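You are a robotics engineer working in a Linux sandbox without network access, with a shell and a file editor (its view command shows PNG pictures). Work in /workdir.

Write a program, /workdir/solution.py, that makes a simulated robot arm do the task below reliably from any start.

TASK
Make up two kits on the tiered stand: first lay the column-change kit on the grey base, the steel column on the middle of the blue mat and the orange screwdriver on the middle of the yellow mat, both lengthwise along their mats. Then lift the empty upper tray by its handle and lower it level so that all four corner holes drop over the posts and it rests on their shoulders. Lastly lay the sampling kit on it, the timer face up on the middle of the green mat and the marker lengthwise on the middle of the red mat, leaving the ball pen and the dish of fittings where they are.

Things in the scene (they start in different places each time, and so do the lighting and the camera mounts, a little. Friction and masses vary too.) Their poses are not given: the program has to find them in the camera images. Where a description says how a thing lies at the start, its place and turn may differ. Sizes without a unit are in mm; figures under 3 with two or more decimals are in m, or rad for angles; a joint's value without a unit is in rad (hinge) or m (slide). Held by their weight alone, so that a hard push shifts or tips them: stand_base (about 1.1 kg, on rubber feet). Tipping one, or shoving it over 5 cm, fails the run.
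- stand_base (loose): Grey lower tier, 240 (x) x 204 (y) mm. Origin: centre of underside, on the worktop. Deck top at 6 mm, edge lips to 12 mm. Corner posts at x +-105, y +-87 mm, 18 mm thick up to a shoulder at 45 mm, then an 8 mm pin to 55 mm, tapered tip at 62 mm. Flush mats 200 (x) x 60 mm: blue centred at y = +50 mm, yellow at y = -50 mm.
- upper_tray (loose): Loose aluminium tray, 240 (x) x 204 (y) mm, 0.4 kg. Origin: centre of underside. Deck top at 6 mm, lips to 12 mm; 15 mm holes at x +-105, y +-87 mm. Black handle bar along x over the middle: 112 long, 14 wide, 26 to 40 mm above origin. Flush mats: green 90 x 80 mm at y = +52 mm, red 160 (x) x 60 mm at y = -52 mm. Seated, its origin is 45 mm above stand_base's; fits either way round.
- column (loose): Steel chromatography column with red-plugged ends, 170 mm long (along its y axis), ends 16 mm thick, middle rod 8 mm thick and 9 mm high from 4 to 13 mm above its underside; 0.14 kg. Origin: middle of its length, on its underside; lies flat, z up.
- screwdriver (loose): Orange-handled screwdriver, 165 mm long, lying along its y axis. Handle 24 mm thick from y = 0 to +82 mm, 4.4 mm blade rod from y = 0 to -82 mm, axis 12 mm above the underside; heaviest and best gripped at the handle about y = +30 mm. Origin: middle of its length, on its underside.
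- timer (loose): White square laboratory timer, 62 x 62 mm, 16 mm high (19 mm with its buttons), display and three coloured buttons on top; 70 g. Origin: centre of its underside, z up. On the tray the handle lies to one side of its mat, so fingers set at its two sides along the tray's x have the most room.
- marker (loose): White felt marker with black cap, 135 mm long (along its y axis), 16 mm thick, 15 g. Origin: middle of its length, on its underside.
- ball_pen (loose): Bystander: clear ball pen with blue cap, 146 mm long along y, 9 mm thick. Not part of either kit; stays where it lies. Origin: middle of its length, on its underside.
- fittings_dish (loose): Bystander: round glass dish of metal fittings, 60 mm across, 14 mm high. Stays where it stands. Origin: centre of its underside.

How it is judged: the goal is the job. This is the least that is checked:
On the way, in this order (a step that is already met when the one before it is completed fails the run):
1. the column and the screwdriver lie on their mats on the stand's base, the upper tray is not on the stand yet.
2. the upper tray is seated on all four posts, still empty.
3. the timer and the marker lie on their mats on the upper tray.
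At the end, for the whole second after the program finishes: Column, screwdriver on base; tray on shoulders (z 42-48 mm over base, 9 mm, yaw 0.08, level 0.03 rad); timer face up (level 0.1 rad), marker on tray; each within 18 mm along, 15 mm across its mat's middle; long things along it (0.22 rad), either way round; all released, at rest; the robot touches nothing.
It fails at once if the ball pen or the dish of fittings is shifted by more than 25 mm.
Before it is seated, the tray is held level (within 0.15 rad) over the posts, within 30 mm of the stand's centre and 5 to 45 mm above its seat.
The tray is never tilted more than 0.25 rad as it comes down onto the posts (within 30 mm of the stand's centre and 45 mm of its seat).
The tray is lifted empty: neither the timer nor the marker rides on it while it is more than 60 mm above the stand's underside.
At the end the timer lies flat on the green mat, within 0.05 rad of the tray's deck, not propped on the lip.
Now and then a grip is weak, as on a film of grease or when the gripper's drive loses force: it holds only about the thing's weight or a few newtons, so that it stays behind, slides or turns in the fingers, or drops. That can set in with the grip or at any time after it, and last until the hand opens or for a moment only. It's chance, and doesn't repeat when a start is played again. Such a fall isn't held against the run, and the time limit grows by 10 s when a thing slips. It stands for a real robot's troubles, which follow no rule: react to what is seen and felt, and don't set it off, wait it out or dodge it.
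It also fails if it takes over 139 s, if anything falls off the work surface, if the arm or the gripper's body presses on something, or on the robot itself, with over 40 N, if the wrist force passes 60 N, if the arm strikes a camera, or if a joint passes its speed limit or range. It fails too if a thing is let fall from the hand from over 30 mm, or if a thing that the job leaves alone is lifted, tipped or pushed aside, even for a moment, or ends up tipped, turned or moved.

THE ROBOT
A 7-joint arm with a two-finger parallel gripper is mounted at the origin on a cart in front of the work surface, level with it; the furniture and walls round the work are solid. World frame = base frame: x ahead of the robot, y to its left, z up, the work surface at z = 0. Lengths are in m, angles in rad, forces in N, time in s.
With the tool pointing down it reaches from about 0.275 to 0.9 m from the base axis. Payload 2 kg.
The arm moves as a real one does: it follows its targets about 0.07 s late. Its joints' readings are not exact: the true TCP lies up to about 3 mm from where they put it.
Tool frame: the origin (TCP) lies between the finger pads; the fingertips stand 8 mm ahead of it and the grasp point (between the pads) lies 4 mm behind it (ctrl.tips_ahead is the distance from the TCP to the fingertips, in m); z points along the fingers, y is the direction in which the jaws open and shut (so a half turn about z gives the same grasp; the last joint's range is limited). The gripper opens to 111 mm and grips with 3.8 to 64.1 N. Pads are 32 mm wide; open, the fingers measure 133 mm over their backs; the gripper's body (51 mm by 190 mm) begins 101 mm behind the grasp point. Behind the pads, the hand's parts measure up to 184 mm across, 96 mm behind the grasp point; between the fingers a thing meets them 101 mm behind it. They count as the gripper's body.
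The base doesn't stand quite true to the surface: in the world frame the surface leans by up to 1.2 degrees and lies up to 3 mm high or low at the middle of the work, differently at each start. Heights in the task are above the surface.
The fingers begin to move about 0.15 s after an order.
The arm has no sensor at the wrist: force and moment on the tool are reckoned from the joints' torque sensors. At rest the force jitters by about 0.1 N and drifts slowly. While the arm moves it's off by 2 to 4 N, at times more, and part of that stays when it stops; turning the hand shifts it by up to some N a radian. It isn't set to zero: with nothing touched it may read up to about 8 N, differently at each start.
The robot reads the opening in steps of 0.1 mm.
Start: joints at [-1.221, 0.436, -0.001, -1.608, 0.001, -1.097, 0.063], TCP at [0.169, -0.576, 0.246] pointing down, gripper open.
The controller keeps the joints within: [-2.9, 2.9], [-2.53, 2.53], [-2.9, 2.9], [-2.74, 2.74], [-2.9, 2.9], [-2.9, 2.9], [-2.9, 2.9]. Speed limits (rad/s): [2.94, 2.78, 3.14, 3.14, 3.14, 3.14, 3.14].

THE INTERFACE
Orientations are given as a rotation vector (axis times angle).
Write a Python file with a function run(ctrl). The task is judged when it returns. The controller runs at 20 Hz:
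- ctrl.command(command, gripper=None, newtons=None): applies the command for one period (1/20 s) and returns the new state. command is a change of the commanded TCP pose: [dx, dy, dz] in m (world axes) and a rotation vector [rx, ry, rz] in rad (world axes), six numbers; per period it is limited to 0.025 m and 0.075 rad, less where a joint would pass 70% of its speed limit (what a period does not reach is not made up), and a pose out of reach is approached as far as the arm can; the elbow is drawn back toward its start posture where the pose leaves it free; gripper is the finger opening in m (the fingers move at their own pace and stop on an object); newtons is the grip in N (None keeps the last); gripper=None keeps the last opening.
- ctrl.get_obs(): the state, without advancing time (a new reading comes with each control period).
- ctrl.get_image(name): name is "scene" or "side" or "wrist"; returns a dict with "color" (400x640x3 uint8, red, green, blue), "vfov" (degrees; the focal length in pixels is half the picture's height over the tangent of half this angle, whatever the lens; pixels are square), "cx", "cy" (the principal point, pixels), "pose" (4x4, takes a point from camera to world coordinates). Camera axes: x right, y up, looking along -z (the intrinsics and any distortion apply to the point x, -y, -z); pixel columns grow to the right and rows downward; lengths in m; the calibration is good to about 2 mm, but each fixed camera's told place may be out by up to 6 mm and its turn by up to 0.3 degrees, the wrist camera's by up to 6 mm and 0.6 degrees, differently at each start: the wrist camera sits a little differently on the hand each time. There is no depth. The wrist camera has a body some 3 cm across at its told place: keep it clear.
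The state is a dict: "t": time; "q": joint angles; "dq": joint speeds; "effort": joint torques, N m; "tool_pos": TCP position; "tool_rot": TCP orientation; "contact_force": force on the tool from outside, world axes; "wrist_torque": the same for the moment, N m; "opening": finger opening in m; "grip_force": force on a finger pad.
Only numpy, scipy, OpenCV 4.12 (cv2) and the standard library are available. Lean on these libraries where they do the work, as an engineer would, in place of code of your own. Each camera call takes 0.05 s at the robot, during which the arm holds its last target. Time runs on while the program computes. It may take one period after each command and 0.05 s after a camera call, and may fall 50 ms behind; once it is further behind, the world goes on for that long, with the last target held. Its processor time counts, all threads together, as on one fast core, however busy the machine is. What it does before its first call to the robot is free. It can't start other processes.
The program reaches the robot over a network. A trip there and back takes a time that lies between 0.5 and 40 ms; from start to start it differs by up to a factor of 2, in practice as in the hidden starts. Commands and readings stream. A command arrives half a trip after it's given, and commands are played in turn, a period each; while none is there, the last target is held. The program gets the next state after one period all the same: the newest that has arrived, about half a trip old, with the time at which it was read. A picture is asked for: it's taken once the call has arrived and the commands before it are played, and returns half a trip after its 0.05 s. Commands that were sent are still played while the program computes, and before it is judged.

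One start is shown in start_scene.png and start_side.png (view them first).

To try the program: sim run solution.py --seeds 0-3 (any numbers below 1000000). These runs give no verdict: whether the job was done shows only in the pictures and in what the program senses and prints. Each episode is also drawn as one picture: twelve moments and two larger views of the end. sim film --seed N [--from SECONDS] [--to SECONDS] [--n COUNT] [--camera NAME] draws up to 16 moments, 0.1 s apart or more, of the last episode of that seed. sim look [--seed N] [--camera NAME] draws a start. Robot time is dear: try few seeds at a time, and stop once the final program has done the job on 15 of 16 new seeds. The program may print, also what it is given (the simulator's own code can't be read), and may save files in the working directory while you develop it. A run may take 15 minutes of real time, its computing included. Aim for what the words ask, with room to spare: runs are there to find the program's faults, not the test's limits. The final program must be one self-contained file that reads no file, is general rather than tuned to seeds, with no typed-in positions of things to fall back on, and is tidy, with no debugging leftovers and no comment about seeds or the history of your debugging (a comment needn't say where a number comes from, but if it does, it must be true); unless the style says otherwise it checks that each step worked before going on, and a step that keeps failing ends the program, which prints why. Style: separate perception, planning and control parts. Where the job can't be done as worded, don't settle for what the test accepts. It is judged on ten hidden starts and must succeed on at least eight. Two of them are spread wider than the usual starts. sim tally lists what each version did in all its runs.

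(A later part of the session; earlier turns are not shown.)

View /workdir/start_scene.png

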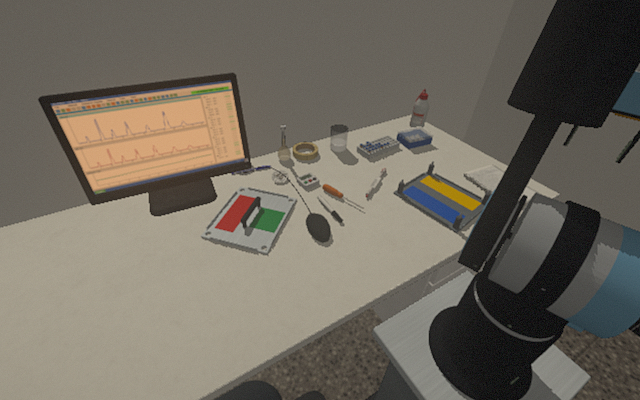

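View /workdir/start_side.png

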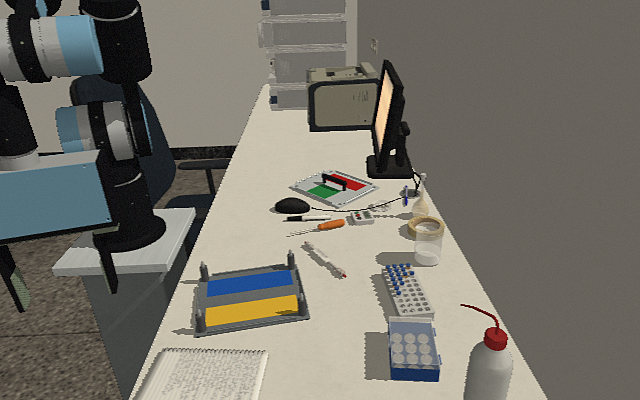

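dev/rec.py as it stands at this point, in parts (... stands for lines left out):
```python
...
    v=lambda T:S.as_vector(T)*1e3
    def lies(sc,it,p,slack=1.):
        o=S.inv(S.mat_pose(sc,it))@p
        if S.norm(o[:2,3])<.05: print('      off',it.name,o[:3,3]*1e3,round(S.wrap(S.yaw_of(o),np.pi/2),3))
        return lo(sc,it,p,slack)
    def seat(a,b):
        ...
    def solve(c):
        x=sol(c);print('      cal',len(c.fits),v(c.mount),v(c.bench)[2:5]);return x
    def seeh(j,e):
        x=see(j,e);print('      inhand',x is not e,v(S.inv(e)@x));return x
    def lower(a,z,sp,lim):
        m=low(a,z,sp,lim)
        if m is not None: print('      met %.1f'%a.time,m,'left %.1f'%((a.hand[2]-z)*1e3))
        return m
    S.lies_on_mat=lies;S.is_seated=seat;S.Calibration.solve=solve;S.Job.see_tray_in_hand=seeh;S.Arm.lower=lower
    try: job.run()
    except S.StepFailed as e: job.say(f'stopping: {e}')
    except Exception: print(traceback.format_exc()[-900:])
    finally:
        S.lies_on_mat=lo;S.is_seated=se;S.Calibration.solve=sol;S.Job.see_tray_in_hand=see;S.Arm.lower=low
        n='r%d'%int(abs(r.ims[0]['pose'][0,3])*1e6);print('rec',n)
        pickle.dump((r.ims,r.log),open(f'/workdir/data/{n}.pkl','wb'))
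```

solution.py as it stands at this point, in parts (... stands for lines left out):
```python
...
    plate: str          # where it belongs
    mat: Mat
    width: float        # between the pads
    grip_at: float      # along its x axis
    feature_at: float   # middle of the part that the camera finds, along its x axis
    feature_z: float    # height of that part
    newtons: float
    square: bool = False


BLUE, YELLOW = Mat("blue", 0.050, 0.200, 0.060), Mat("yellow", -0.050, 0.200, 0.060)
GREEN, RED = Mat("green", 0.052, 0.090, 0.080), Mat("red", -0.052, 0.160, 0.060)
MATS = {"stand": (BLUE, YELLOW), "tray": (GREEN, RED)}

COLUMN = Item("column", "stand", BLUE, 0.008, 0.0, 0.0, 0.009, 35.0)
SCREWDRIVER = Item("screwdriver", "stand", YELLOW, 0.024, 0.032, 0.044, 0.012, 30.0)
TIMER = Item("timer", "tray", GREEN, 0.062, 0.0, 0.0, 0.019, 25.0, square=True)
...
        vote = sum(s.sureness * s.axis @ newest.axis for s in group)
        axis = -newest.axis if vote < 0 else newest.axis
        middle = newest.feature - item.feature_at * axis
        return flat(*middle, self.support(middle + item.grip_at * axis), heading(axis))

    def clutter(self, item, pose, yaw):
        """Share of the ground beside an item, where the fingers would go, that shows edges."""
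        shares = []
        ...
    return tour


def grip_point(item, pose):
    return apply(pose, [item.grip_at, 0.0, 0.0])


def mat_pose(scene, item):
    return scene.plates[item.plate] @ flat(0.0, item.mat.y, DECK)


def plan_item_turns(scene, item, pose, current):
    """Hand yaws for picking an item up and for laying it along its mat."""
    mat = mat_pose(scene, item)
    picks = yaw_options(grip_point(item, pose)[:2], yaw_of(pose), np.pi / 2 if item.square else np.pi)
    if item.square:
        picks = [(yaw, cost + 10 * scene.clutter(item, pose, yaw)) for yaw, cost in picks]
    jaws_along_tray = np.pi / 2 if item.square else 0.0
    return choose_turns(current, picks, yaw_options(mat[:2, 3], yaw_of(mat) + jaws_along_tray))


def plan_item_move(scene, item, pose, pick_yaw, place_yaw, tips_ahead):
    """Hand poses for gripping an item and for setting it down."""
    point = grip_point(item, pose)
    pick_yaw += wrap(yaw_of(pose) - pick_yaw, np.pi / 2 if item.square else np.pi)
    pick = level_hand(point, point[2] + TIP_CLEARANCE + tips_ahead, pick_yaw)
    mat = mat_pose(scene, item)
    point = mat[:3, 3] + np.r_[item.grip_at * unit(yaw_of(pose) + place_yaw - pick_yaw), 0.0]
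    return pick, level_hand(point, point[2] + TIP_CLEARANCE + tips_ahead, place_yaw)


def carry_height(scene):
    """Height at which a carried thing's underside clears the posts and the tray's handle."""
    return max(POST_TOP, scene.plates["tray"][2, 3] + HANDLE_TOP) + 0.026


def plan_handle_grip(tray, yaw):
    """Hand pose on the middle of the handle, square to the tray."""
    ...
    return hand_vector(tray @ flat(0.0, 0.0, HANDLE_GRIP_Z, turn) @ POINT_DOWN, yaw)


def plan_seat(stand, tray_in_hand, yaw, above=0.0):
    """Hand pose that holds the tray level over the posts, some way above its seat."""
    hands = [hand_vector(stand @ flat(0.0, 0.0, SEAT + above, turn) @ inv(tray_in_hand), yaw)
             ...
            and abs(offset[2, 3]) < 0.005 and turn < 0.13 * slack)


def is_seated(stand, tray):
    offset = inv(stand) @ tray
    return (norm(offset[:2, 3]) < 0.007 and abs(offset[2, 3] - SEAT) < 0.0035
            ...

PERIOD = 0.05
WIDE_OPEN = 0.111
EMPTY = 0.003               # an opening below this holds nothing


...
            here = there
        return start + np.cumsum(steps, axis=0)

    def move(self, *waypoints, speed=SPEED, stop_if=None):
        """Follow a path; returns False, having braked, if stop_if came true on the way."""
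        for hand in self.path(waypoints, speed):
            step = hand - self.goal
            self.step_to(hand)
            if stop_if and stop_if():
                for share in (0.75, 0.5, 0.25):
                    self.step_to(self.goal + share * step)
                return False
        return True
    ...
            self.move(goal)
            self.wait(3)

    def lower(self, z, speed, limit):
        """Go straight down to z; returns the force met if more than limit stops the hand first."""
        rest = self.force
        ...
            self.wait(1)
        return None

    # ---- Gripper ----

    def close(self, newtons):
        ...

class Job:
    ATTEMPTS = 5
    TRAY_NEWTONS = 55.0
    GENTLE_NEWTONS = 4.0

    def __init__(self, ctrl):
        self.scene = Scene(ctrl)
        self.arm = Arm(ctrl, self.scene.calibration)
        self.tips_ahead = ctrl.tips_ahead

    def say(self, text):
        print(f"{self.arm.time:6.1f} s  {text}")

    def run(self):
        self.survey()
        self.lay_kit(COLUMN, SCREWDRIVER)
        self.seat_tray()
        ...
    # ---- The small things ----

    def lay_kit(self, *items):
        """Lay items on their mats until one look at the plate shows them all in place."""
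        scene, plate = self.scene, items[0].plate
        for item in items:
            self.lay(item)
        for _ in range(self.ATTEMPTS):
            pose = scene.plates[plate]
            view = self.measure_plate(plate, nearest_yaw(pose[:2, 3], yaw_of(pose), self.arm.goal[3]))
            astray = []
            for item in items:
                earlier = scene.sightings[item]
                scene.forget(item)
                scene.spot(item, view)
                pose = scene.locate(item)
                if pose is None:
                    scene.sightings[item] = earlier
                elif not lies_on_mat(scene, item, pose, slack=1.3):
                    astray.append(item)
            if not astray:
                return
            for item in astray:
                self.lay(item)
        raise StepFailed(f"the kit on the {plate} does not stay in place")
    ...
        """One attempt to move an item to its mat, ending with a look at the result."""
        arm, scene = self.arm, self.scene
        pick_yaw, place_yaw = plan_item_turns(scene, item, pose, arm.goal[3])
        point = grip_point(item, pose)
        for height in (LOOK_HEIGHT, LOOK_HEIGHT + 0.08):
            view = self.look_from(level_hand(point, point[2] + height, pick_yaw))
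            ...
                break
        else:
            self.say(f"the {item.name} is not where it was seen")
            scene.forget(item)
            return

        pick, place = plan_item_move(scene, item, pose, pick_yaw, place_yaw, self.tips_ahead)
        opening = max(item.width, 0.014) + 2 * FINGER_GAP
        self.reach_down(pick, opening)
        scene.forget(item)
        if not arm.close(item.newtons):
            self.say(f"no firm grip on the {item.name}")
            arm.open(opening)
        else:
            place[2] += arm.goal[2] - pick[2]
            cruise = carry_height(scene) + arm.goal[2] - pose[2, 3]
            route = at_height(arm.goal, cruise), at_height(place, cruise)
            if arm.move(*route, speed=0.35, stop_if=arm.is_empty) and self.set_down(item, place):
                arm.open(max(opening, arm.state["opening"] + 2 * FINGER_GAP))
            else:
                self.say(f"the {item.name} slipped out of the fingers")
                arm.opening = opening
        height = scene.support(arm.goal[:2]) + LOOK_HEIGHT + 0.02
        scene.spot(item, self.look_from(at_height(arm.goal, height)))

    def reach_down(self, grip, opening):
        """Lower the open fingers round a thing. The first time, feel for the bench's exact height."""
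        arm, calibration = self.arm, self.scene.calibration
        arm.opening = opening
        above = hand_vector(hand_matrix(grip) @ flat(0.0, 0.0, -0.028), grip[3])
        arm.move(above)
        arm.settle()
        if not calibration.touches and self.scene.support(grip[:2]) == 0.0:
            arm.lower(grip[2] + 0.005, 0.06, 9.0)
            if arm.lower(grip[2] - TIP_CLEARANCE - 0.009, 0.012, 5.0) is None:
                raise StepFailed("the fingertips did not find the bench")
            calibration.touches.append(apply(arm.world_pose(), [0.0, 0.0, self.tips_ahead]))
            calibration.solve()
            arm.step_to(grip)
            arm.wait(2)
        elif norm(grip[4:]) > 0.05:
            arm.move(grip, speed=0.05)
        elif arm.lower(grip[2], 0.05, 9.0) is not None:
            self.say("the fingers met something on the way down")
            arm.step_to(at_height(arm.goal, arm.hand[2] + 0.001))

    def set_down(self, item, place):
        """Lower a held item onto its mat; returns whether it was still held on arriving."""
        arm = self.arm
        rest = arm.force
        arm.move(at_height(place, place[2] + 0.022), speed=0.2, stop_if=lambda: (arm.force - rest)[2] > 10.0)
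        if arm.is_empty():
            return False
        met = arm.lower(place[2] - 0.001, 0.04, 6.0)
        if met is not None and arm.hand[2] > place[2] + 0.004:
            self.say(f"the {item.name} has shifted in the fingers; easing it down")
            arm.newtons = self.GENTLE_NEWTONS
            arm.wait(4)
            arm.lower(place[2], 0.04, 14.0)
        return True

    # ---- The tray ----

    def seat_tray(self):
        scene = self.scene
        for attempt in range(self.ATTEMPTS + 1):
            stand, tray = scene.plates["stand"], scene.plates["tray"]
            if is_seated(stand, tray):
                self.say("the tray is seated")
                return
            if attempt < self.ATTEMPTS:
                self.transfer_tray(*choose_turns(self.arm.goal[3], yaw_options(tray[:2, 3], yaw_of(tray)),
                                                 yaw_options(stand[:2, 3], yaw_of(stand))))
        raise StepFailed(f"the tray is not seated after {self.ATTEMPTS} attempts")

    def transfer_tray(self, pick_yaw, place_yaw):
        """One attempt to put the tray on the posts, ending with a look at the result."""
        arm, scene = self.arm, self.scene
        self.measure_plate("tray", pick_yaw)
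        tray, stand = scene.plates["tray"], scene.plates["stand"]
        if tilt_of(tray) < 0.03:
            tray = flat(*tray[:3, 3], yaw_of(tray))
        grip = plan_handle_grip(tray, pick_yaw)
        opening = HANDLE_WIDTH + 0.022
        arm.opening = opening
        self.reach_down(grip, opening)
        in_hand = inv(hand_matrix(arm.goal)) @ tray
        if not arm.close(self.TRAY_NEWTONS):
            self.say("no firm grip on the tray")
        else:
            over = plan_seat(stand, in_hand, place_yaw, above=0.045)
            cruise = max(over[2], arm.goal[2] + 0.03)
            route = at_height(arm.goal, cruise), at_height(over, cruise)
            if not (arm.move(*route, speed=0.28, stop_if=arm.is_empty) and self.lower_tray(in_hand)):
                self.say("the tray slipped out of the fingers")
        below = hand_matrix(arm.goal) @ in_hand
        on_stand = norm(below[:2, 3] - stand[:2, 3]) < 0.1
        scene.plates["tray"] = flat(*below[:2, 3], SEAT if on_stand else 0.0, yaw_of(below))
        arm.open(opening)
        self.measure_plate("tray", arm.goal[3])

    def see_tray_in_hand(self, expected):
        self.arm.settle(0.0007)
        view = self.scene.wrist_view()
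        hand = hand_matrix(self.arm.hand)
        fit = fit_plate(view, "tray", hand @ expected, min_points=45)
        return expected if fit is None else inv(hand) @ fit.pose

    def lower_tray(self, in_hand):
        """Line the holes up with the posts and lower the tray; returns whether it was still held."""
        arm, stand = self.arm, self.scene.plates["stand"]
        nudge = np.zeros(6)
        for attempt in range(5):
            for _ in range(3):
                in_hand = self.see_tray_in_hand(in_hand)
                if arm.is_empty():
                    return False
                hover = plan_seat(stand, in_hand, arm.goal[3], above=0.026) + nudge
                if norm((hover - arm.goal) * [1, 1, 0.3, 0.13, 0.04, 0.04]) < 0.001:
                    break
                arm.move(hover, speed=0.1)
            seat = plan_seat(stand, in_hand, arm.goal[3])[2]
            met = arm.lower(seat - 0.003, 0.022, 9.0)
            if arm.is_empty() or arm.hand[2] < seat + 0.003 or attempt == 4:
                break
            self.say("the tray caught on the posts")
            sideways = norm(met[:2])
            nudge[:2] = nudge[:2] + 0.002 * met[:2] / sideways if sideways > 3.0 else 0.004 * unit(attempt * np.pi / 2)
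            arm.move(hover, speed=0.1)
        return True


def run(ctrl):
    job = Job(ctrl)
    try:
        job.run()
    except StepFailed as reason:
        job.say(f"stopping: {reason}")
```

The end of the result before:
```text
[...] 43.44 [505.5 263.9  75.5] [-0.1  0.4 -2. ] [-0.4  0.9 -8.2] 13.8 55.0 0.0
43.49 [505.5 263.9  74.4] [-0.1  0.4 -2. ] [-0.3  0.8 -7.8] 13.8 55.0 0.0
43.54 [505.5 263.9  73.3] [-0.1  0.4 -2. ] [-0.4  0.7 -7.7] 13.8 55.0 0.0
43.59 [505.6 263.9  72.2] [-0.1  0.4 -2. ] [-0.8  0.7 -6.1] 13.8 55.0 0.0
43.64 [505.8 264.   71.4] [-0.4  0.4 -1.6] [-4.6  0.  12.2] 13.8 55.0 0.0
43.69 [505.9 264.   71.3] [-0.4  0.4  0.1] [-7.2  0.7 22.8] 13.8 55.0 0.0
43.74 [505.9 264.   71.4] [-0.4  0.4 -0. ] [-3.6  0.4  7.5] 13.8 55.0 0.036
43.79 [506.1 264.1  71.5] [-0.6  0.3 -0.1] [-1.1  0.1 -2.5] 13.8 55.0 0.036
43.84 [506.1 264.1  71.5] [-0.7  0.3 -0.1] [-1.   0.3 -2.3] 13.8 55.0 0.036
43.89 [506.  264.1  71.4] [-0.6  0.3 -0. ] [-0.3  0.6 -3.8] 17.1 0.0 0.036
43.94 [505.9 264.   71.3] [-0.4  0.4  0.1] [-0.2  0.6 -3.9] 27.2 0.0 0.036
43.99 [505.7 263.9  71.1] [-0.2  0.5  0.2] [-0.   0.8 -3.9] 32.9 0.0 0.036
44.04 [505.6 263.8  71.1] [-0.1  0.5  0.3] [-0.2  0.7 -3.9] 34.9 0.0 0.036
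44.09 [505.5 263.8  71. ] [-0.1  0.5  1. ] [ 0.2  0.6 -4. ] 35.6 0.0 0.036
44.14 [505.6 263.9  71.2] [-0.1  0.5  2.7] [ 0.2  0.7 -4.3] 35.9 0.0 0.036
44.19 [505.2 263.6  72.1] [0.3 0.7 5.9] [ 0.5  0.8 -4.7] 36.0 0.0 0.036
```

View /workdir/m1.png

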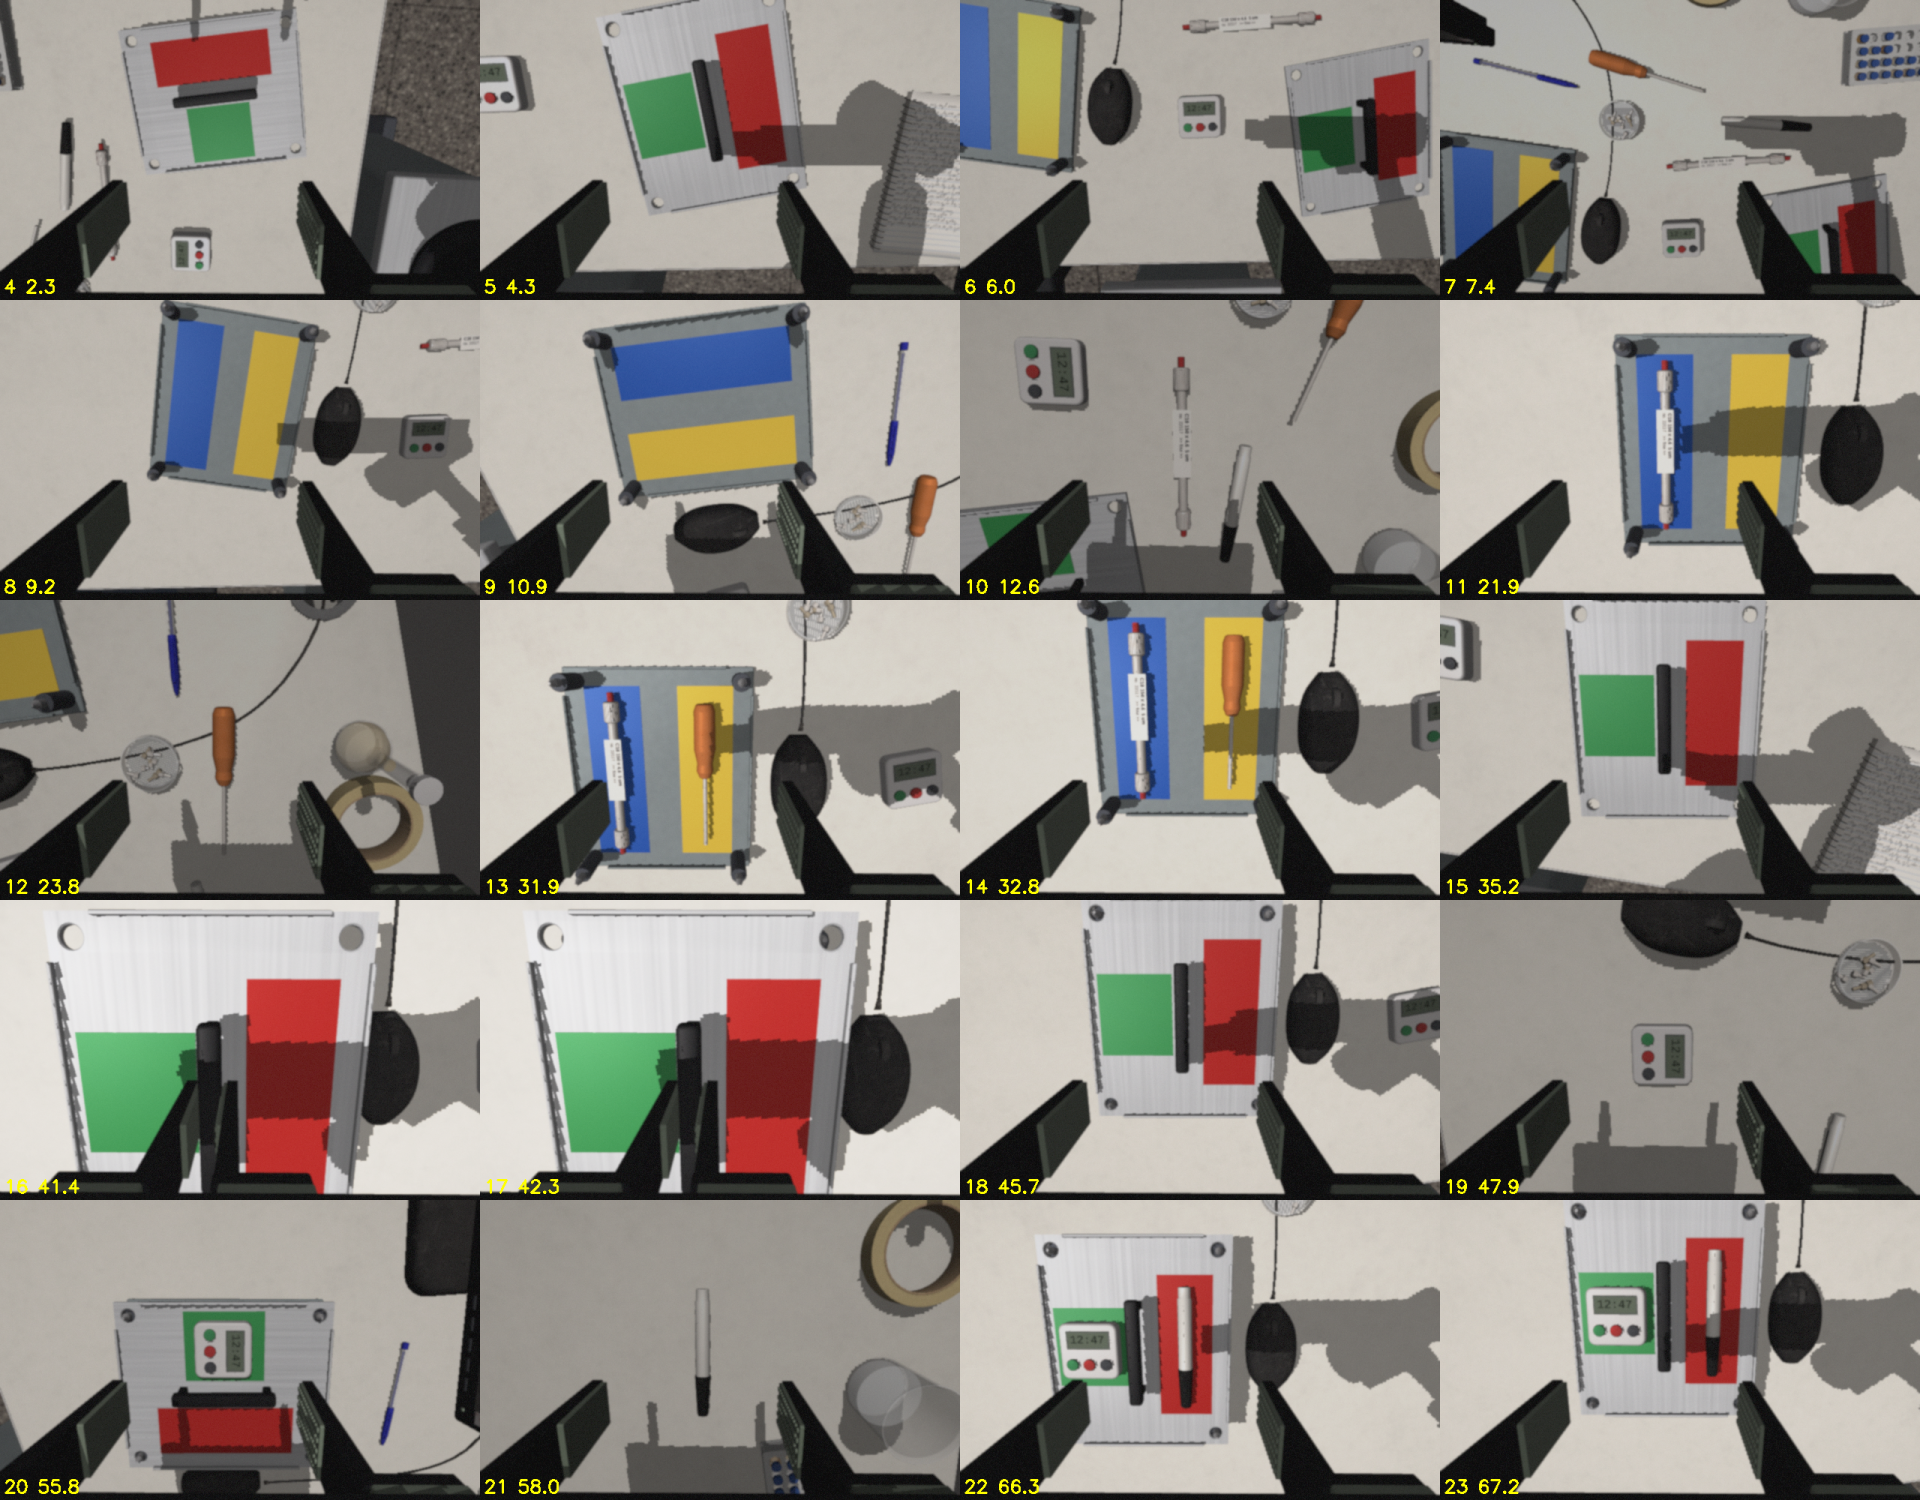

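```bash
cd /workdir; python3 - <<'E'
s=open('solution.py').read()
def rep(a,b):
    global s
    assert s.count(a)==1,(s.count(a),a)
    s=s.replace(a,b)
def block(a,b,new):
    global s
    i=s.index(a);j=s.index(b,i);s=s[:i]+new+s[j:]
rep('''    grip_at: float      # along its x axis
''','''    grips: tuple        # places to grip it along its x axis, the best first
''')
block('COLUMN = Item','ITEMS =','''COLUMN = Item("column", "stand", BLUE, 0.008, (0.0, 0.02, -0.02, 0.04, -0.04), 0.0, 0.009, 22.0)
SCREWDRIVER = Item("screwdriver", "stand", YELLOW, 0.024, (0.031, 0.048, 0.064), 0.044, 0.012, 20.0)
TIMER = Item("timer", "tray", GREEN, 0.062, (0.0,), 0.0, 0.019, 18.0, symmetry=np.pi / 2)
MARKER = Item("marker", "tray", RED, 0.016, (0.0, 0.02, -0.02, -0.04), 0.044, 0.008, 14.0)
''')
rep("    square: bool = False\n","    symmetry: float = np.pi     # turn after which it is gripped and laid alike\n")
rep("self.support(middle + item.grip_at * axis)","self.support(middle + item.grips[0] * axis)")
block('    def clutter(','\n\n# =====','''    def clutter(self, item, point, yaw):
        """Share of the ground beside an item, where the fingers would go, that is dark or shows edges.

        Each side is judged by the view in which it looks clearest, since the arm's shadows move.
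        """
        shares = []
        beside = max(item.width, 0.016) / 2 + np.arange(0.008, 0.024, 0.0015)
        across = np.arange(-0.018, 0.019, 0.0015)
        for view in (sighting.view for sighting in self.agreeing(item)):
            sides = [view.patch(view.value, point[:2], unit(yaw + turn), point[2] + 0.005, beside, across)
                     for turn in (np.pi / 2, -np.pi / 2)]
            shares.append([np.mean(~(np.hypot(*np.gradient(side)) < 5) | (side < 50)) for side in sides])
        return np.min(shares, axis=0).max()
''')
block('def grip_point(','def carry_height','''def mat_pose(scene, item):
    return scene.plates[item.plate] @ flat(0.0, item.mat.y, DECK)


def plan_item_turns(scene, item, pose, current):
    """Hand yaws for picking an item up and for laying it on its mat."""
    mat, point = mat_pose(scene, item), apply(pose, [item.grips[0], 0.0, 0.0])
    picks = yaw_options(point[:2], yaw_of(pose), item.symmetry)
    place_yaw = yaw_of(mat)
    if item is TIMER:
        picks = [(yaw, cost + 10 * scene.clutter(item, point, yaw)) for yaw, cost in picks]
        place_yaw += np.pi / 2      # keeps the fingers away from the handle
    return choose_turns(current, picks, yaw_options(mat[:2, 3], place_yaw))


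def plan_item_move(scene, item, pose, pick_yaw, place_yaw, tips_ahead):
    """Hand poses for gripping an item where the fingers have room, and for setting it down."""
    pick_yaw += wrap(yaw_of(pose) - pick_yaw, item.symmetry)
    grip = min(item.grips, key=lambda x: (max(0.25, scene.clutter(item, apply(pose, [x, 0.0, 0.0]), pick_yaw))
                                          + 4 * abs(x - item.grips[0])))
    height = TIP_CLEARANCE + tips_ahead
    point = apply(pose, [grip, 0.0, 0.0])
    pick = level_hand(point, scene.support(point[:2]) + height, pick_yaw)
    mat = mat_pose(scene, item)
    point = mat[:2, 3] + grip * unit(yaw_of(pose) + place_yaw - pick_yaw)
    return pick, level_hand(point, mat[2, 3] + height, place_yaw)


''')
block('def plan_seat(','def is_seated','''def plan_tray_at(where, tray_in_hand, yaw):
    """Hand pose that holds the tray at a pose, whichever way round is nearer to yaw."""
    hands = [hand_vector(where @ flat(0.0, 0.0, 0.0, turn) @ inv(tray_in_hand), yaw) for turn in (0.0, np.pi)]
    return min(hands, key=lambda hand: abs(hand[3] - yaw))


def plan_seat(stand, tray_in_hand, yaw, above=0.0):
    """Hand pose that holds the tray level over the posts, some way above its seat."""
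    return plan_tray_at(stand @ flat(0.0, 0.0, SEAT + above), tray_in_hand, yaw)


def lies_on_mat(scene, item, pose, slack=1.0):
    offset = inv(mat_pose(scene, item)) @ pose
    return (abs(offset[0, 3]) < 0.009 * slack and abs(offset[1, 3]) < 0.007 * slack and abs(offset[2, 3]) < 0.005
            and abs(wrap(yaw_of(offset), item.symmetry)) < 0.11 * slack)


def covers(stand, tray):
    """Whether the tray may hide a part of the stand."""
    return np.all(abs((inv(stand) @ tray)[:2, 3]) < 2 * PLATE_HALF)


''')
block('    def lower(self','    # ---- Gripper','''    def lower(self, *stages, limit):
        """Go straight down through (height, speed) stages; returns the force met if it passes limit."""
        rest = self.force
        heights, z, rate = [], self.goal[2], 0.0
        for end, speed in stages:
            while z > end:
                rate = min(speed, rate + 0.015)
                z = max(end, z - rate * PERIOD)
                heights.append(z)
        for z in heights + [z] * 4:
            self.step_to(at_height(self.goal, z))
            met = self.force - rest
            if norm(met) > limit:
                self.step_to(at_height(self.goal, self.hand[2] + 0.0002))
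                return met
        return None

''')
rep('''EMPTY = 0.003 ''','''CREEP, SLOW = 0.008, 0.020  # speeds toward a contact that is expected, and one that is not
EMPTY = 0.003 ''')
rep('''        self.tips_ahead = ctrl.tips_ahead
''','''        self.tips_ahead = ctrl.tips_ahead
        self.disturbed = False      # once something has slipped, things may lie against each other
''')
rep('''        point = grip_point(item, pose)
        for height''','''        point = apply(pose, [item.grips[0], 0.0, 0.0])
        for height''')
block('''        if not arm.close(item.newtons):''','    def reach_down','''        if not arm.close(item.newtons):
            self.mishap(f"no firm grip on the {item.name}")
            arm.open(opening)
        else:
            hang = arm.goal[2] - pick[2] + TIP_CLEARANCE + self.tips_ahead
            cruise = carry_height(scene) + hang
            route = at_height(arm.goal, cruise), at_height(place, cruise)
            if arm.move(*route, speed=self.CARRY_SPEED, stop_if=arm.is_empty):
                self.set_down(item, place, arm.goal[2] - cruise + hang - TIP_CLEARANCE - self.tips_ahead)
            if arm.is_empty():
                self.mishap(f"the {item.name} slipped out of the fingers")
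            arm.open(max(opening, arm.state["opening"] + 2 * FINGER_GAP))
        height = scene.support(arm.goal[:2]) + LOOK_HEIGHT + 0.02
        scene.spot(item, self.look_from(at_height(arm.goal, height)))

'''.replace('''            hang = arm.goal[2] - pick[2] + TIP_CLEARANCE + self.tips_ahead
            cruise = carry_height(scene) + hang
''','''            stopped_short = arm.goal[2] - pick[2]
            cruise = carry_height(scene) + TIP_CLEARANCE + self.tips_ahead + stopped_short
''').replace("place, arm.goal[2] - cruise + hang - TIP_CLEARANCE - self.tips_ahead)","place, stopped_short)"))
block('    def reach_down','\n\ndef run(','''    def reach_down(self, grip, opening):
        """Lower the open fingers round a thing. The first time, feel for the bench's exact height."""
        arm, calibration = self.arm, self.scene.calibration
        arm.opening = opening
        arm.move(hand_vector(hand_matrix(grip) @ flat(0.0, 0.0, -0.06 if self.disturbed else -0.03), grip[3]))
        arm.settle()
        if not calibration.touches and self.scene.support(grip[:2]) == 0.0:
            if arm.lower((grip[2] + 0.005, SLOW), (grip[2] - 0.012, CREEP), limit=6.0) is None:
                raise StepFailed("the fingertips did not find the bench")
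            if arm.hand[2] < grip[2] + 0.005:
                calibration.touches.append(apply(arm.world_pose(), [0.0, 0.0, self.tips_ahead]))
                calibration.solve()
                arm.step_to(grip)
                arm.wait(2)
        elif norm(grip[4:]) > 0.02:
            rest = arm.force
            arm.move(grip, speed=SLOW, stop_if=lambda: norm(arm.force - rest) > 9.0, brake=False)
        elif arm.lower((grip[2], SLOW), limit=9.0) is not None:
            self.say("the fingers met something on the way down")
            arm.step_to(at_height(arm.goal, arm.hand[2] + 0.001))

    def set_down(self, item, place, stopped_short):
        """Lower a held item until it rests on its mat, easing it level if it has turned in the fingers."""
        arm, z = self.arm, place[2]
        arm.settle(0.002)
        met = arm.lower((z + stopped_short + 0.03, 0.09), (z + stopped_short + 0.012, 0.04),
                        (z + stopped_short + 0.003, SLOW), (z - 0.002, CREEP), limit=6.0)
        if met is not None and arm.hand[2] > z + stopped_short + 0.004:
            self.mishap(f"the {item.name} has shifted in the fingers; easing it down")
            arm.newtons = self.GENTLE_NEWTONS
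            arm.wait(5)
            arm.lower((z + 0.002, SLOW), limit=14.0)

    # ---- The tray ----

    def seat_tray(self):
        scene = self.scene
        home = scene.plates["tray"]
        for attempt in range(self.ATTEMPTS + 1):
            stand, tray = scene.plates["stand"], scene.plates["tray"]
            if is_seated(stand, tray):
                self.say("the tray is seated")
                return
            if attempt == self.ATTEMPTS:
                break
            if attempt > 0 and not covers(stand, tray) and norm((tray - stand)[:2, 3]) < 0.3:
                self.check_kit(COLUMN, SCREWDRIVER)
            self.transfer_tray(home)
        raise StepFailed(f"the tray is not seated after {self.ATTEMPTS} attempts")

    def transfer_tray(self, home):
        """One attempt to put the tray on the posts, ending with a look at the result."""
        arm, scene = self.arm, self.scene
        tray, stand = scene.plates["tray"], scene.plates["stand"]
        pick_yaw, place_yaw = choose_turns(arm.goal[3], yaw_options(tray[:2, 3], yaw_of(tray)),
                                           yaw_options(stand[:2, 3], yaw_of(stand)))
        self.measure_plate("tray", pick_yaw)
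        tray = scene.plates["tray"]
        if tilt_of(tray) < 0.03:
            tray = flat(*tray[:3, 3], yaw_of(tray))
        opening = HANDLE_WIDTH + 0.022
        self.reach_down(plan_handle_grip(tray, pick_yaw), opening)
        in_hand = inv(hand_matrix(arm.goal)) @ tray
        refused = False
        if not arm.close(self.TRAY_NEWTONS):
            self.mishap("no firm grip on the tray")
        else:
            over = plan_seat(stand, in_hand, place_yaw, above=self.TRAY_CRUISE)
            cruise = max(over[2], arm.goal[2] + 0.04) + PLATE_HALF[0] * tilt_of(tray)
            route = at_height(arm.goal, cruise), at_height(over, cruise)
            if arm.move(*route, speed=self.CARRY_SPEED, stop_if=arm.is_empty):
                refused = not self.lower_tray(in_hand) and not arm.is_empty()
            if refused:
                self.mishap("the tray does not go over the posts; putting it back")
                self.put_tray_back(home, in_hand)
            elif arm.is_empty():
                self.mishap("the tray slipped out of the fingers")
        below = hand_matrix(arm.goal) @ in_hand
        on_stand = norm((below - stand)[:2, 3]) < 0.1
        scene.plates["tray"] = flat(*below[:2, 3], SEAT if on_stand else 0.0, yaw_of(below))
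        arm.open(opening)
        self.measure_plate("tray", nearest_yaw(below[:2, 3], arm.goal[3], arm.goal[3]))
        if refused:
            self.check_kit(COLUMN, SCREWDRIVER)

    def see_tray_in_hand(self, expected):
        """The tray's pose in the hand, allowing for its having slid or turned; None if not seen."""
        self.arm.settle(0.0007)
        view = self.scene.wrist_view()
        hand = hand_matrix(self.arm.hand)
        for pitch, slide in product((0.0, 0.2, -0.2), (0.0, 0.015, -0.015)):
            fit = fit_plate(view, "tray", hand @ rigid([slide, 0, 0, 0, pitch, 0]) @ expected, min_points=60)
            if fit:
                return inv(hand) @ fit.pose
        return None

    def lower_tray(self, in_hand):
        """Line the holes up with the posts and lower the tray; returns whether it came down on its seat."""
        arm, stand = self.arm, self.scene.plates["stand"]
        nudge = np.zeros(6)
        for attempt in range(3):
            for _ in range(4):
                in_hand = None if arm.is_empty() else self.see_tray_in_hand(in_hand)
                if in_hand is None:
                    return False
                hover = plan_seat(stand, in_hand, arm.goal[3], above=self.TRAY_HOVER) + nudge
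                if norm((hover - arm.goal) * [1, 1, 0.3, 0.13, 0.04, 0.04]) < 0.001:
                    break
                arm.move(at_height(hover, max(hover[2], arm.goal[2])), hover, speed=0.1)
            seat = hover[2] - self.TRAY_HOVER
            met = arm.lower((seat + 0.003, 0.012), (seat - 0.004, CREEP), limit=10.0)
            if arm.is_empty() or arm.hand[2] < seat + 0.003:
                return not arm.is_empty()
            self.mishap("the tray caught on the posts")
            if norm(met[:2]) > 0.5 * abs(met[2]):
                nudge[:2] += 0.0025 * met[:2] / norm(met[:2])
            arm.move(hover, speed=0.1)
        return False

    def put_tray_back(self, home, in_hand):
        arm = self.arm
        down = plan_tray_at(home, in_hand, arm.goal[3])
        down[3] = nearest_yaw(down[:2], down[3], arm.goal[3])
        cruise = down[2] + SEAT + self.TRAY_CRUISE
        route = at_height(arm.goal, cruise), at_height(down, cruise), at_height(down, down[2] + 0.035)
        if arm.move(*route, speed=self.CARRY_SPEED, stop_if=arm.is_empty):
            arm.lower((down[2] - 0.004, SLOW), limit=8.0)
''')
rep('''    def move(self, *waypoints, speed=SPEED, stop_if=None):
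        """Follow a path; returns False, having braked, if stop_if came true on the way."""''','''    def move(self, *waypoints, speed=SPEED, stop_if=None, brake=True):
        """Follow a path; returns False if stop_if came true on the way, having braked or stopped dead."""''')
rep('''                for share in (0.75, 0.5, 0.25):
''','''                for share in (0.75, 0.5, 0.25) if brake else (-2.0,):
''')
rep('''    TRAY_NEWTONS = 55.0
    GENTLE_NEWTONS = 4.0
''','''    CARRY_SPEED = 0.25
    TRAY_NEWTONS, GENTLE_NEWTONS = 50.0, 4.0
    TRAY_CRUISE, TRAY_HOVER = 0.052, 0.025      # above the seat
''')
rep('''    def run(self):
''','''    def mishap(self, text):
        self.disturbed = True
        self.say(text)

    def run(self):
''')
rep('''        """Lay items on their mats until one look at the plate shows them all in place."""
        scene, plate = self.scene, items[0].plate
        for item in items:
            self.lay(item)
''','''        for item in items:
            self.lay(item)
        self.check_kit(*items)

    def check_kit(self, *items):
        """Measure the items' plate afresh, and put right any item that is out of place on it."""
        scene, plate = self.scene, items[0].plate
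''')
rep('''                earlier = scene.sightings[item]
                scene.forget(item)
                scene.spot(item, view)
                pose = scene.locate(item)
                if pose is None:
                    scene.sightings[item] = earlier
                elif not lies_on_mat(scene, item, pose, slack=1.3):
                    astray.append(item)
            if not astray:
                return
''','''                scene.forget(item)
                scene.spot(item, view)
                if not lies_on_mat(scene, item, self.find_item(item), slack=1.3):
                    astray.append(item)
            if not astray:
                return
''')
open('solution.py','w').write(s)
r=open('dev/rec.py').read()
r=r.replace("def lower(a,z,sp,lim):\n        m=low(a,z,sp,lim)","def lower(a,*st,limit):\n        m=low(a,*st,limit=limit);z=st[-1][0]").replace("print('      inhand',x is not e,v(S.inv(e)@x))","print('      inhand',None if x is None else v(S.inv(e)@x))")
r=r.replace("if S.norm(o[:2,3])<.05: print","if S.norm(o[:2,3])<.05 and (slack>1 or not lo(sc,it,p,slack)): print")
r=r.replace("    S.lies_on_mat=lies;","""    pim=S.plan_item_move
    def plan(sc,it,p,*a):
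        k,l=pim(sc,it,p,*a);print('      pick',k[:3]*1e3,'yaw %.2f -> %.2f'%(k[3],l[3]),'grip %.0f'%(S.apply(S.inv(p),k[:3])[0]*1e3),'clutter %.2f'%sc.clutter(it,np.r_[k[:2],p[2,3]],k[3]),len(sc.agreeing(it)),len(sc.sightings[it]));return k,l
    S.plan_item_move=plan
    S.lies_on_mat=lies;""").replace("        S.lies_on_mat=lo;","        S.plan_item_move=pim;S.lies_on_mat=lo;")
open('dev/rec.py','w').write(r)
E
sim run dev/rec.py --seeds 10-15
```

```text
seed 10: ran (79.28 s, 0.23 s of it while the program computed)
  peaks (forces smoothed over 0.04 s; joint_speed as a share of its limit): {'wrist_N': 18.0, 'joint_speed': 0.52}
  printed:
          cal 4 [ 3.1 -0.9  0.1  4.6  3.1  1. ] [ 5.5 10.3 12. ]
      10.8 s  surveyed the bench
          pick [646.5 -54.9  11. ] yaw 0.23 -> -0.12 grip 0 clutter 0.09 2 2
          met 16.3 [-1.9  0.7  8.1] left 11.3
          cal 4 [ 3.1 -0.3 -2.   4.7  3.1  1. ] [ 7.5 10.3 11.6]
          met 22.2 [-1.3 -0.5 17.1] left 1.0
      23.9 s  the column lies on its mat
          pick [623.7  97.3  11. ] yaw 1.46 -> -0.12 grip 31 clutter 0.24 3 3
          met 33.8 [-2.2 -0.7 13.4] left 2.2
      35.5 s  the screwdriver lies on its mat
          off column [-1.3  0.3  0. ] 0.004
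          off screwdriver [-0.8  1.4  0. ] 0.004
          inhand [ 0.4  0.6  0.2 -0.2  8.5  3.2]
          inhand [-0.   0.   0.   0.6 -0.   0.1]
          met 50.6 [-0.3  1.1 13.2] left 2.5
          seat [ 0.1  1.  43.6] 0.0 0.005
      52.2 s  the tray is seated
          pick [716.9  53.1  11. ] yaw 1.50 -> 1.45 grip 0 clutter 0.00 2 2
          met 62.3 [-1.4 -1.  11.6] left 3.8
      63.9 s  the timer lies on its mat
          pick [ 447.5 -114.3   11. ] yaw -1.19 -> -0.12 grip 0 clutter 0.00 4 5
          met 75.2 [-2.6 -1.3 12.3] left 2.1
      76.9 s  the marker lies on its mat
          off timer [ 0.   1.1 -0. ] 0.013
          off marker [ 0.  -0.2 -0. ] 0.0
      77.8 s  both kits are made up
    rec r84344
seed 11: ran (81.19 s, 0.19 s of it while the program computed)
  peaks (forces smoothed over 0.04 s; joint_speed as a share of its limit): {'wrist_N': 23.57, 'joint_speed': 0.45}
  printed:
          cal 4 [-1.2 -2.4 -1.   4.1 -8.7 -2.1] [-7.3 -3.6 -6.4]
      10.6 s  surveyed the bench
          pick [526.5  35.5  11. ] yaw -0.07 -> -0.18 grip 0 clutter 0.07 4 4
          met 16.4 [-2.4  2.8 25.9] left 9.8
          cal 4 [-1.1 -2.2 -1.8  4.1 -8.7 -2.1] [-6.5 -3.6 -6.4]
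          met 21.6 [-4.5  1.1 16.9] left 1.9
      23.4 s  the column lies on its mat
          pick [ 674.  -181.9   11. ] yaw -0.67 -> -0.18 grip 31 clutter 0.30 3 3
          met 34.7 [-2.8  0.6  8.5] left 0.8
      36.4 s  the screwdriver lies on its mat
          off column [-0.7  0.5  0. ] 0.003
          off screwdriver [0.3 1.  0. ] 0.004
          inhand [ 0.1  0.2 -0.3 -0.4  4.3 -0.3]
          inhand [-0.   0.  -0.  -0.1  0.2 -0.1]
          met 52.1 [-3.2  0.1 13.4] left 2.8
          seat [-0.   0.2 43.6] 0.001 0.005
      54.0 s  the tray is seated
          pick [701.   23.9  11. ] yaw 0.58 -> 1.40 grip 0 clutter 0.00 3 3
          met 63.6 [-1.5  0.5  8.4] left 3.3
      65.5 s  the timer lies on its mat
          pick [ 515.1 -125.1   11. ] yaw -1.35 -> -0.17 grip 0 clutter 0.03 2 2
          met 76.9 [-1.4 -0.4 10.6] left 2.7
      78.7 s  the marker lies on its mat
          off timer [-0.2 -0.2 -0. ] 0.005
          off marker [ 0.4 -0.1 -0. ] -0.005
      79.8 s  both kits are made up
    rec r97579
seed 12: ran (79.66 s, 0.18 s of it while the program computed)
  peaks (forces smoothed over 0.04 s; joint_speed as a share of its limit): {'wrist_N': 22.26, 'joint_speed': 0.52}
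  printed:
          cal 4 [-1.5  2.2  0.6 -0.1  4.9  1.5] [ -0.1 -13.1 -10.8]
      10.8 s  surveyed the bench
          pick [527.4  32.4  11. ] yaw -0.07 -> -0.12 grip -0 clutter 0.00 2 2
          met 17.0 [-2.5  1.4 21.9] left 4.5
          cal 4 [-1.5  1.   4.8 -0.3  5.   1.5] [ -4.3 -13.  -10.3]
          met 22.4 [-1.5  1.3 13.3] left 0.7
      24.1 s  the column lies on its mat
          pick [ 621.8 -173.2   11. ] yaw 0.79 -> -0.12 grip 31 clutter 0.00 3 3
          met 33.9 [ 1.3  1.6 15.3] left 0.8
      35.6 s  the screwdriver lies on its mat
          off column [0.4 0.4 0. ] -0.002
          off screwdriver [1.  1.1 0. ] 0.004
          inhand [-0.5 -0.3  0.3 -0.3 -2.7 -2.2]
          inhand [-0.1 -0.1  0.   0.2  0.6  0.1]
          met 50.5 [-1.5  3.8 17.1] left 2.8
          seat [ 0.5  0.6 44.2] 0.002 0.006
      52.2 s  the tray is seated
          pick [621.2 -69.2  11. ] yaw -1.90 -> -1.69 grip 0 clutter 0.03 2 2
          met 62.8 [ 0.5  3.6 20.3] left 1.7
      64.5 s  the timer lies on its mat
          pick [712.7  66.8  11. ] yaw 0.18 -> -0.12 grip 0 clutter 0.53 2 2
          met 75.5 [-0.9  2.8 19.2] left 1.6
      77.2 s  the marker lies on its mat
          off timer [-1.6 -1.4 -0. ] 0.003
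          off marker [-1.1 -0.2 -0. ] 0.005
      78.2 s  both kits are made up
    rec r72013
seed 13: ran (81.58 s, 0.22 s of it while the program computed)
  peaks (forces smoothed over 0.04 s; joint_speed as a share of its limit): {'wrist_N': 25.58, 'joint_speed': 0.42}
  printed:
          cal 4 [-4.1 -0.8  0.4 -7.3 -3.  -0.3] [10.3  2.9 12.5]
      11.2 s  surveyed the bench
          pick [520.4 -43.9  11. ] yaw 1.00 -> -0.08 grip 0 clutter 0.14 2 2
          met 17.2 [ 0.4  1.9 19.7] left 5.3
          cal 4 [-4.1 -1.7  3.9 -7.2 -3.  -0.3] [ 6.6  2.9 12.5]
          met 22.6 [-0.3  3.2 17.9] left 1.4
      24.3 s  the column lies on its mat
          pick [ 621.4 -138.7   11. ] yaw -0.17 -> -0.08 grip 31 clutter 0.00 2 2
          met 33.8 [0.9 1.3 6.8] left 1.1
      35.5 s  the screwdriver lies on its mat
          off column [-0.  -0.1  0. ] -0.0
          off screwdriver [0.9 0.9 0. ] 0.003
          inhand [-1.8 -0.5  2.3 -3.1  3.9 -1.2]
          inhand [-0.  -0.   0.   0.   1.2 -0. ]
          met 52.2 [-1.4  3.3 14.5] left 2.9
          seat [ 0.1  0.2 43.8] 0.001 0.004
      54.0 s  the tray is seated
          pick [710.5 -11.2  11. ] yaw 1.15 -> 1.49 grip 0 clutter 0.00 2 2
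          met 64.7 [-0.3  1.7 11.9] left 1.1
      66.4 s  the timer lies on its mat
          pick [664.7  79.8  11. ] yaw 0.69 -> -0.08 grip 0 clutter 0.27 3 3
          met 77.2 [-0.7  3.5 12.4] left -0.2
      78.9 s  the marker lies on its mat
          off timer [-1.3  0.3 -0. ] -0.008
          off marker [-1.   1.1 -0. ] -0.021
      80.1 s  both kits are made up
    rec r67971
seed 14: ran (84.41 s, 0.14 s of it while the program computed)
  peaks (forces smoothed over 0.04 s; joint_speed as a share of its limit): {'wrist_N': 28.98, 'joint_speed': 0.41}
  printed:
          cal 4 [-3.8 -2.2 -0.7 -3.2  6.   2.6] [-1.5 -8.6 -7.3]
      11.2 s  surveyed the bench
          pick [445.1  27.5  11. ] yaw 0.04 -> 0.16 grip 0 clutter 0.00 3 3
          met 17.1 [-2.6  1.9 32.7] left 6.1
          cal 4 [-3.8 -2.9  2.  -3.   6.1  2.6] [-4.5 -8.7 -7.5]
          met 22.4 [ 0.7  0.8 11. ] left 2.0
      24.1 s  the column lies on its mat
          pick [739.   26.3  11. ] yaw -0.05 -> 0.16 grip 31 clutter 0.04 3 3
          met 34.4 [-1.9 -0.1 11.5] left 1.3
      36.1 s  the screwdriver lies on its mat
          off column [0.7 0.3 0. ] -0.0
          off screwdriver [1.6 1.4 0. ] -0.002
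          inhand [ 0.7  0.3  1.4  0.7 -6.8 -1.1]
          inhand [ 0.   0.   0.  -0.3  0.   0.1]
          met 52.2 [-2.6  2.2 14.4] left 3.1
          seat [ 0.2  0.4 44.5] 0.002 0.005
      53.8 s  the tray is seated
          pick [481.2 -60.9  11. ] yaw 0.05 -> -1.41 grip 0 clutter 0.00 4 4
          met 64.3 [-3.2  3.2 16.4] left 2.2
      69.3 s  the timer lies on its mat
          pick [670.7 -77.9  11. ] yaw 1.05 -> 0.16 grip -0 clutter 0.00 3 4
          met 79.3 [-2.2  2.   9.7] left 2.4
      81.0 s  the marker lies on its mat
          off timer [ 0.5  2.8 -0. ] 0.009
          off marker [-1.   2.4 -0. ] 0.002
      83.0 s  both kits are made up
    rec r80039
seed 15: ran (83.89 s, 0.19 s of it while the program computed)
  peaks (forces smoothed over 0.04 s; joint_speed as a share of its limit): {'wrist_N': 27.97, 'joint_speed': 0.52}
  printed:
          cal 4 [3.5 1.9 0.5 6.8 4.3 0.5] [ 0.4 16.9 -0.6]
      11.0 s  surveyed the bench
          pick [442.8 -37.4  11. ] yaw 0.69 -> -0.17 grip 0 clutter 0.00 3 4
          met 17.5 [-1.7  1.7 27.9] left 4.4
          cal 4 [3.5 0.7 4.9 6.9 4.3 0.5] [-4.2 16.9 -0.6]
          met 23.4 [-2.6  0.4 19.6] left 1.8
      25.1 s  the column lies on its mat
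          pick [679.9  10.   11. ] yaw 0.32 -> -0.17 grip 31 clutter 0.15 2 2
          met 36.2 [-0.5  2.4 12.3] left 0.8
      37.9 s  the screwdriver lies on its mat
          off column [-1.5  0.1  0. ] -0.001
          off screwdriver [-0.3  0.3  0. ] 0.004
          inhand [-0.  -0.2 -0.1  0.3  5.7 -0.6]
          inhand [-0.   0.   0.   0.1  0.1 -0. ]
          seat [-1.   0.4 44.3] 0.001 0.0
      56.2 s  the tray is seated
          pick [ 479.9 -151.4   11. ] yaw 0.72 -> 1.40 grip 0 clutter 0.00 4 4
          met 67.0 [-1.6  0.2 11.7] left 2.6
      68.7 s  the timer lies on its mat
          pick [629.7 -84.5  11. ] yaw 0.71 -> -0.17 grip 0 clutter 0.00 3 3
          met 79.8 [-2.2 -0.1 12.6] left 1.7
      81.5 s  the marker lies on its mat
          off timer [-0.4  1.1 -0. ] -0.005
          off marker [ 0.3 -0.2 -0. ] -0.007
      82.5 s  both kits are made up
    rec r100691
seed 10 drawn, picture: /workdir/pics/film_12_10.png
seed 11 drawn, picture: /workdir/pics/film_12_11.png
seed 12 drawn, picture: /workdir/pics/film_12_12.png
seed 13 drawn, picture: /workdir/pics/film_12_13.png
seed 14 drawn, picture: /workdir/pics/film_12_14.png
seed 15 drawn, picture: /workdir/pics/film_12_15.png
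6 run
```

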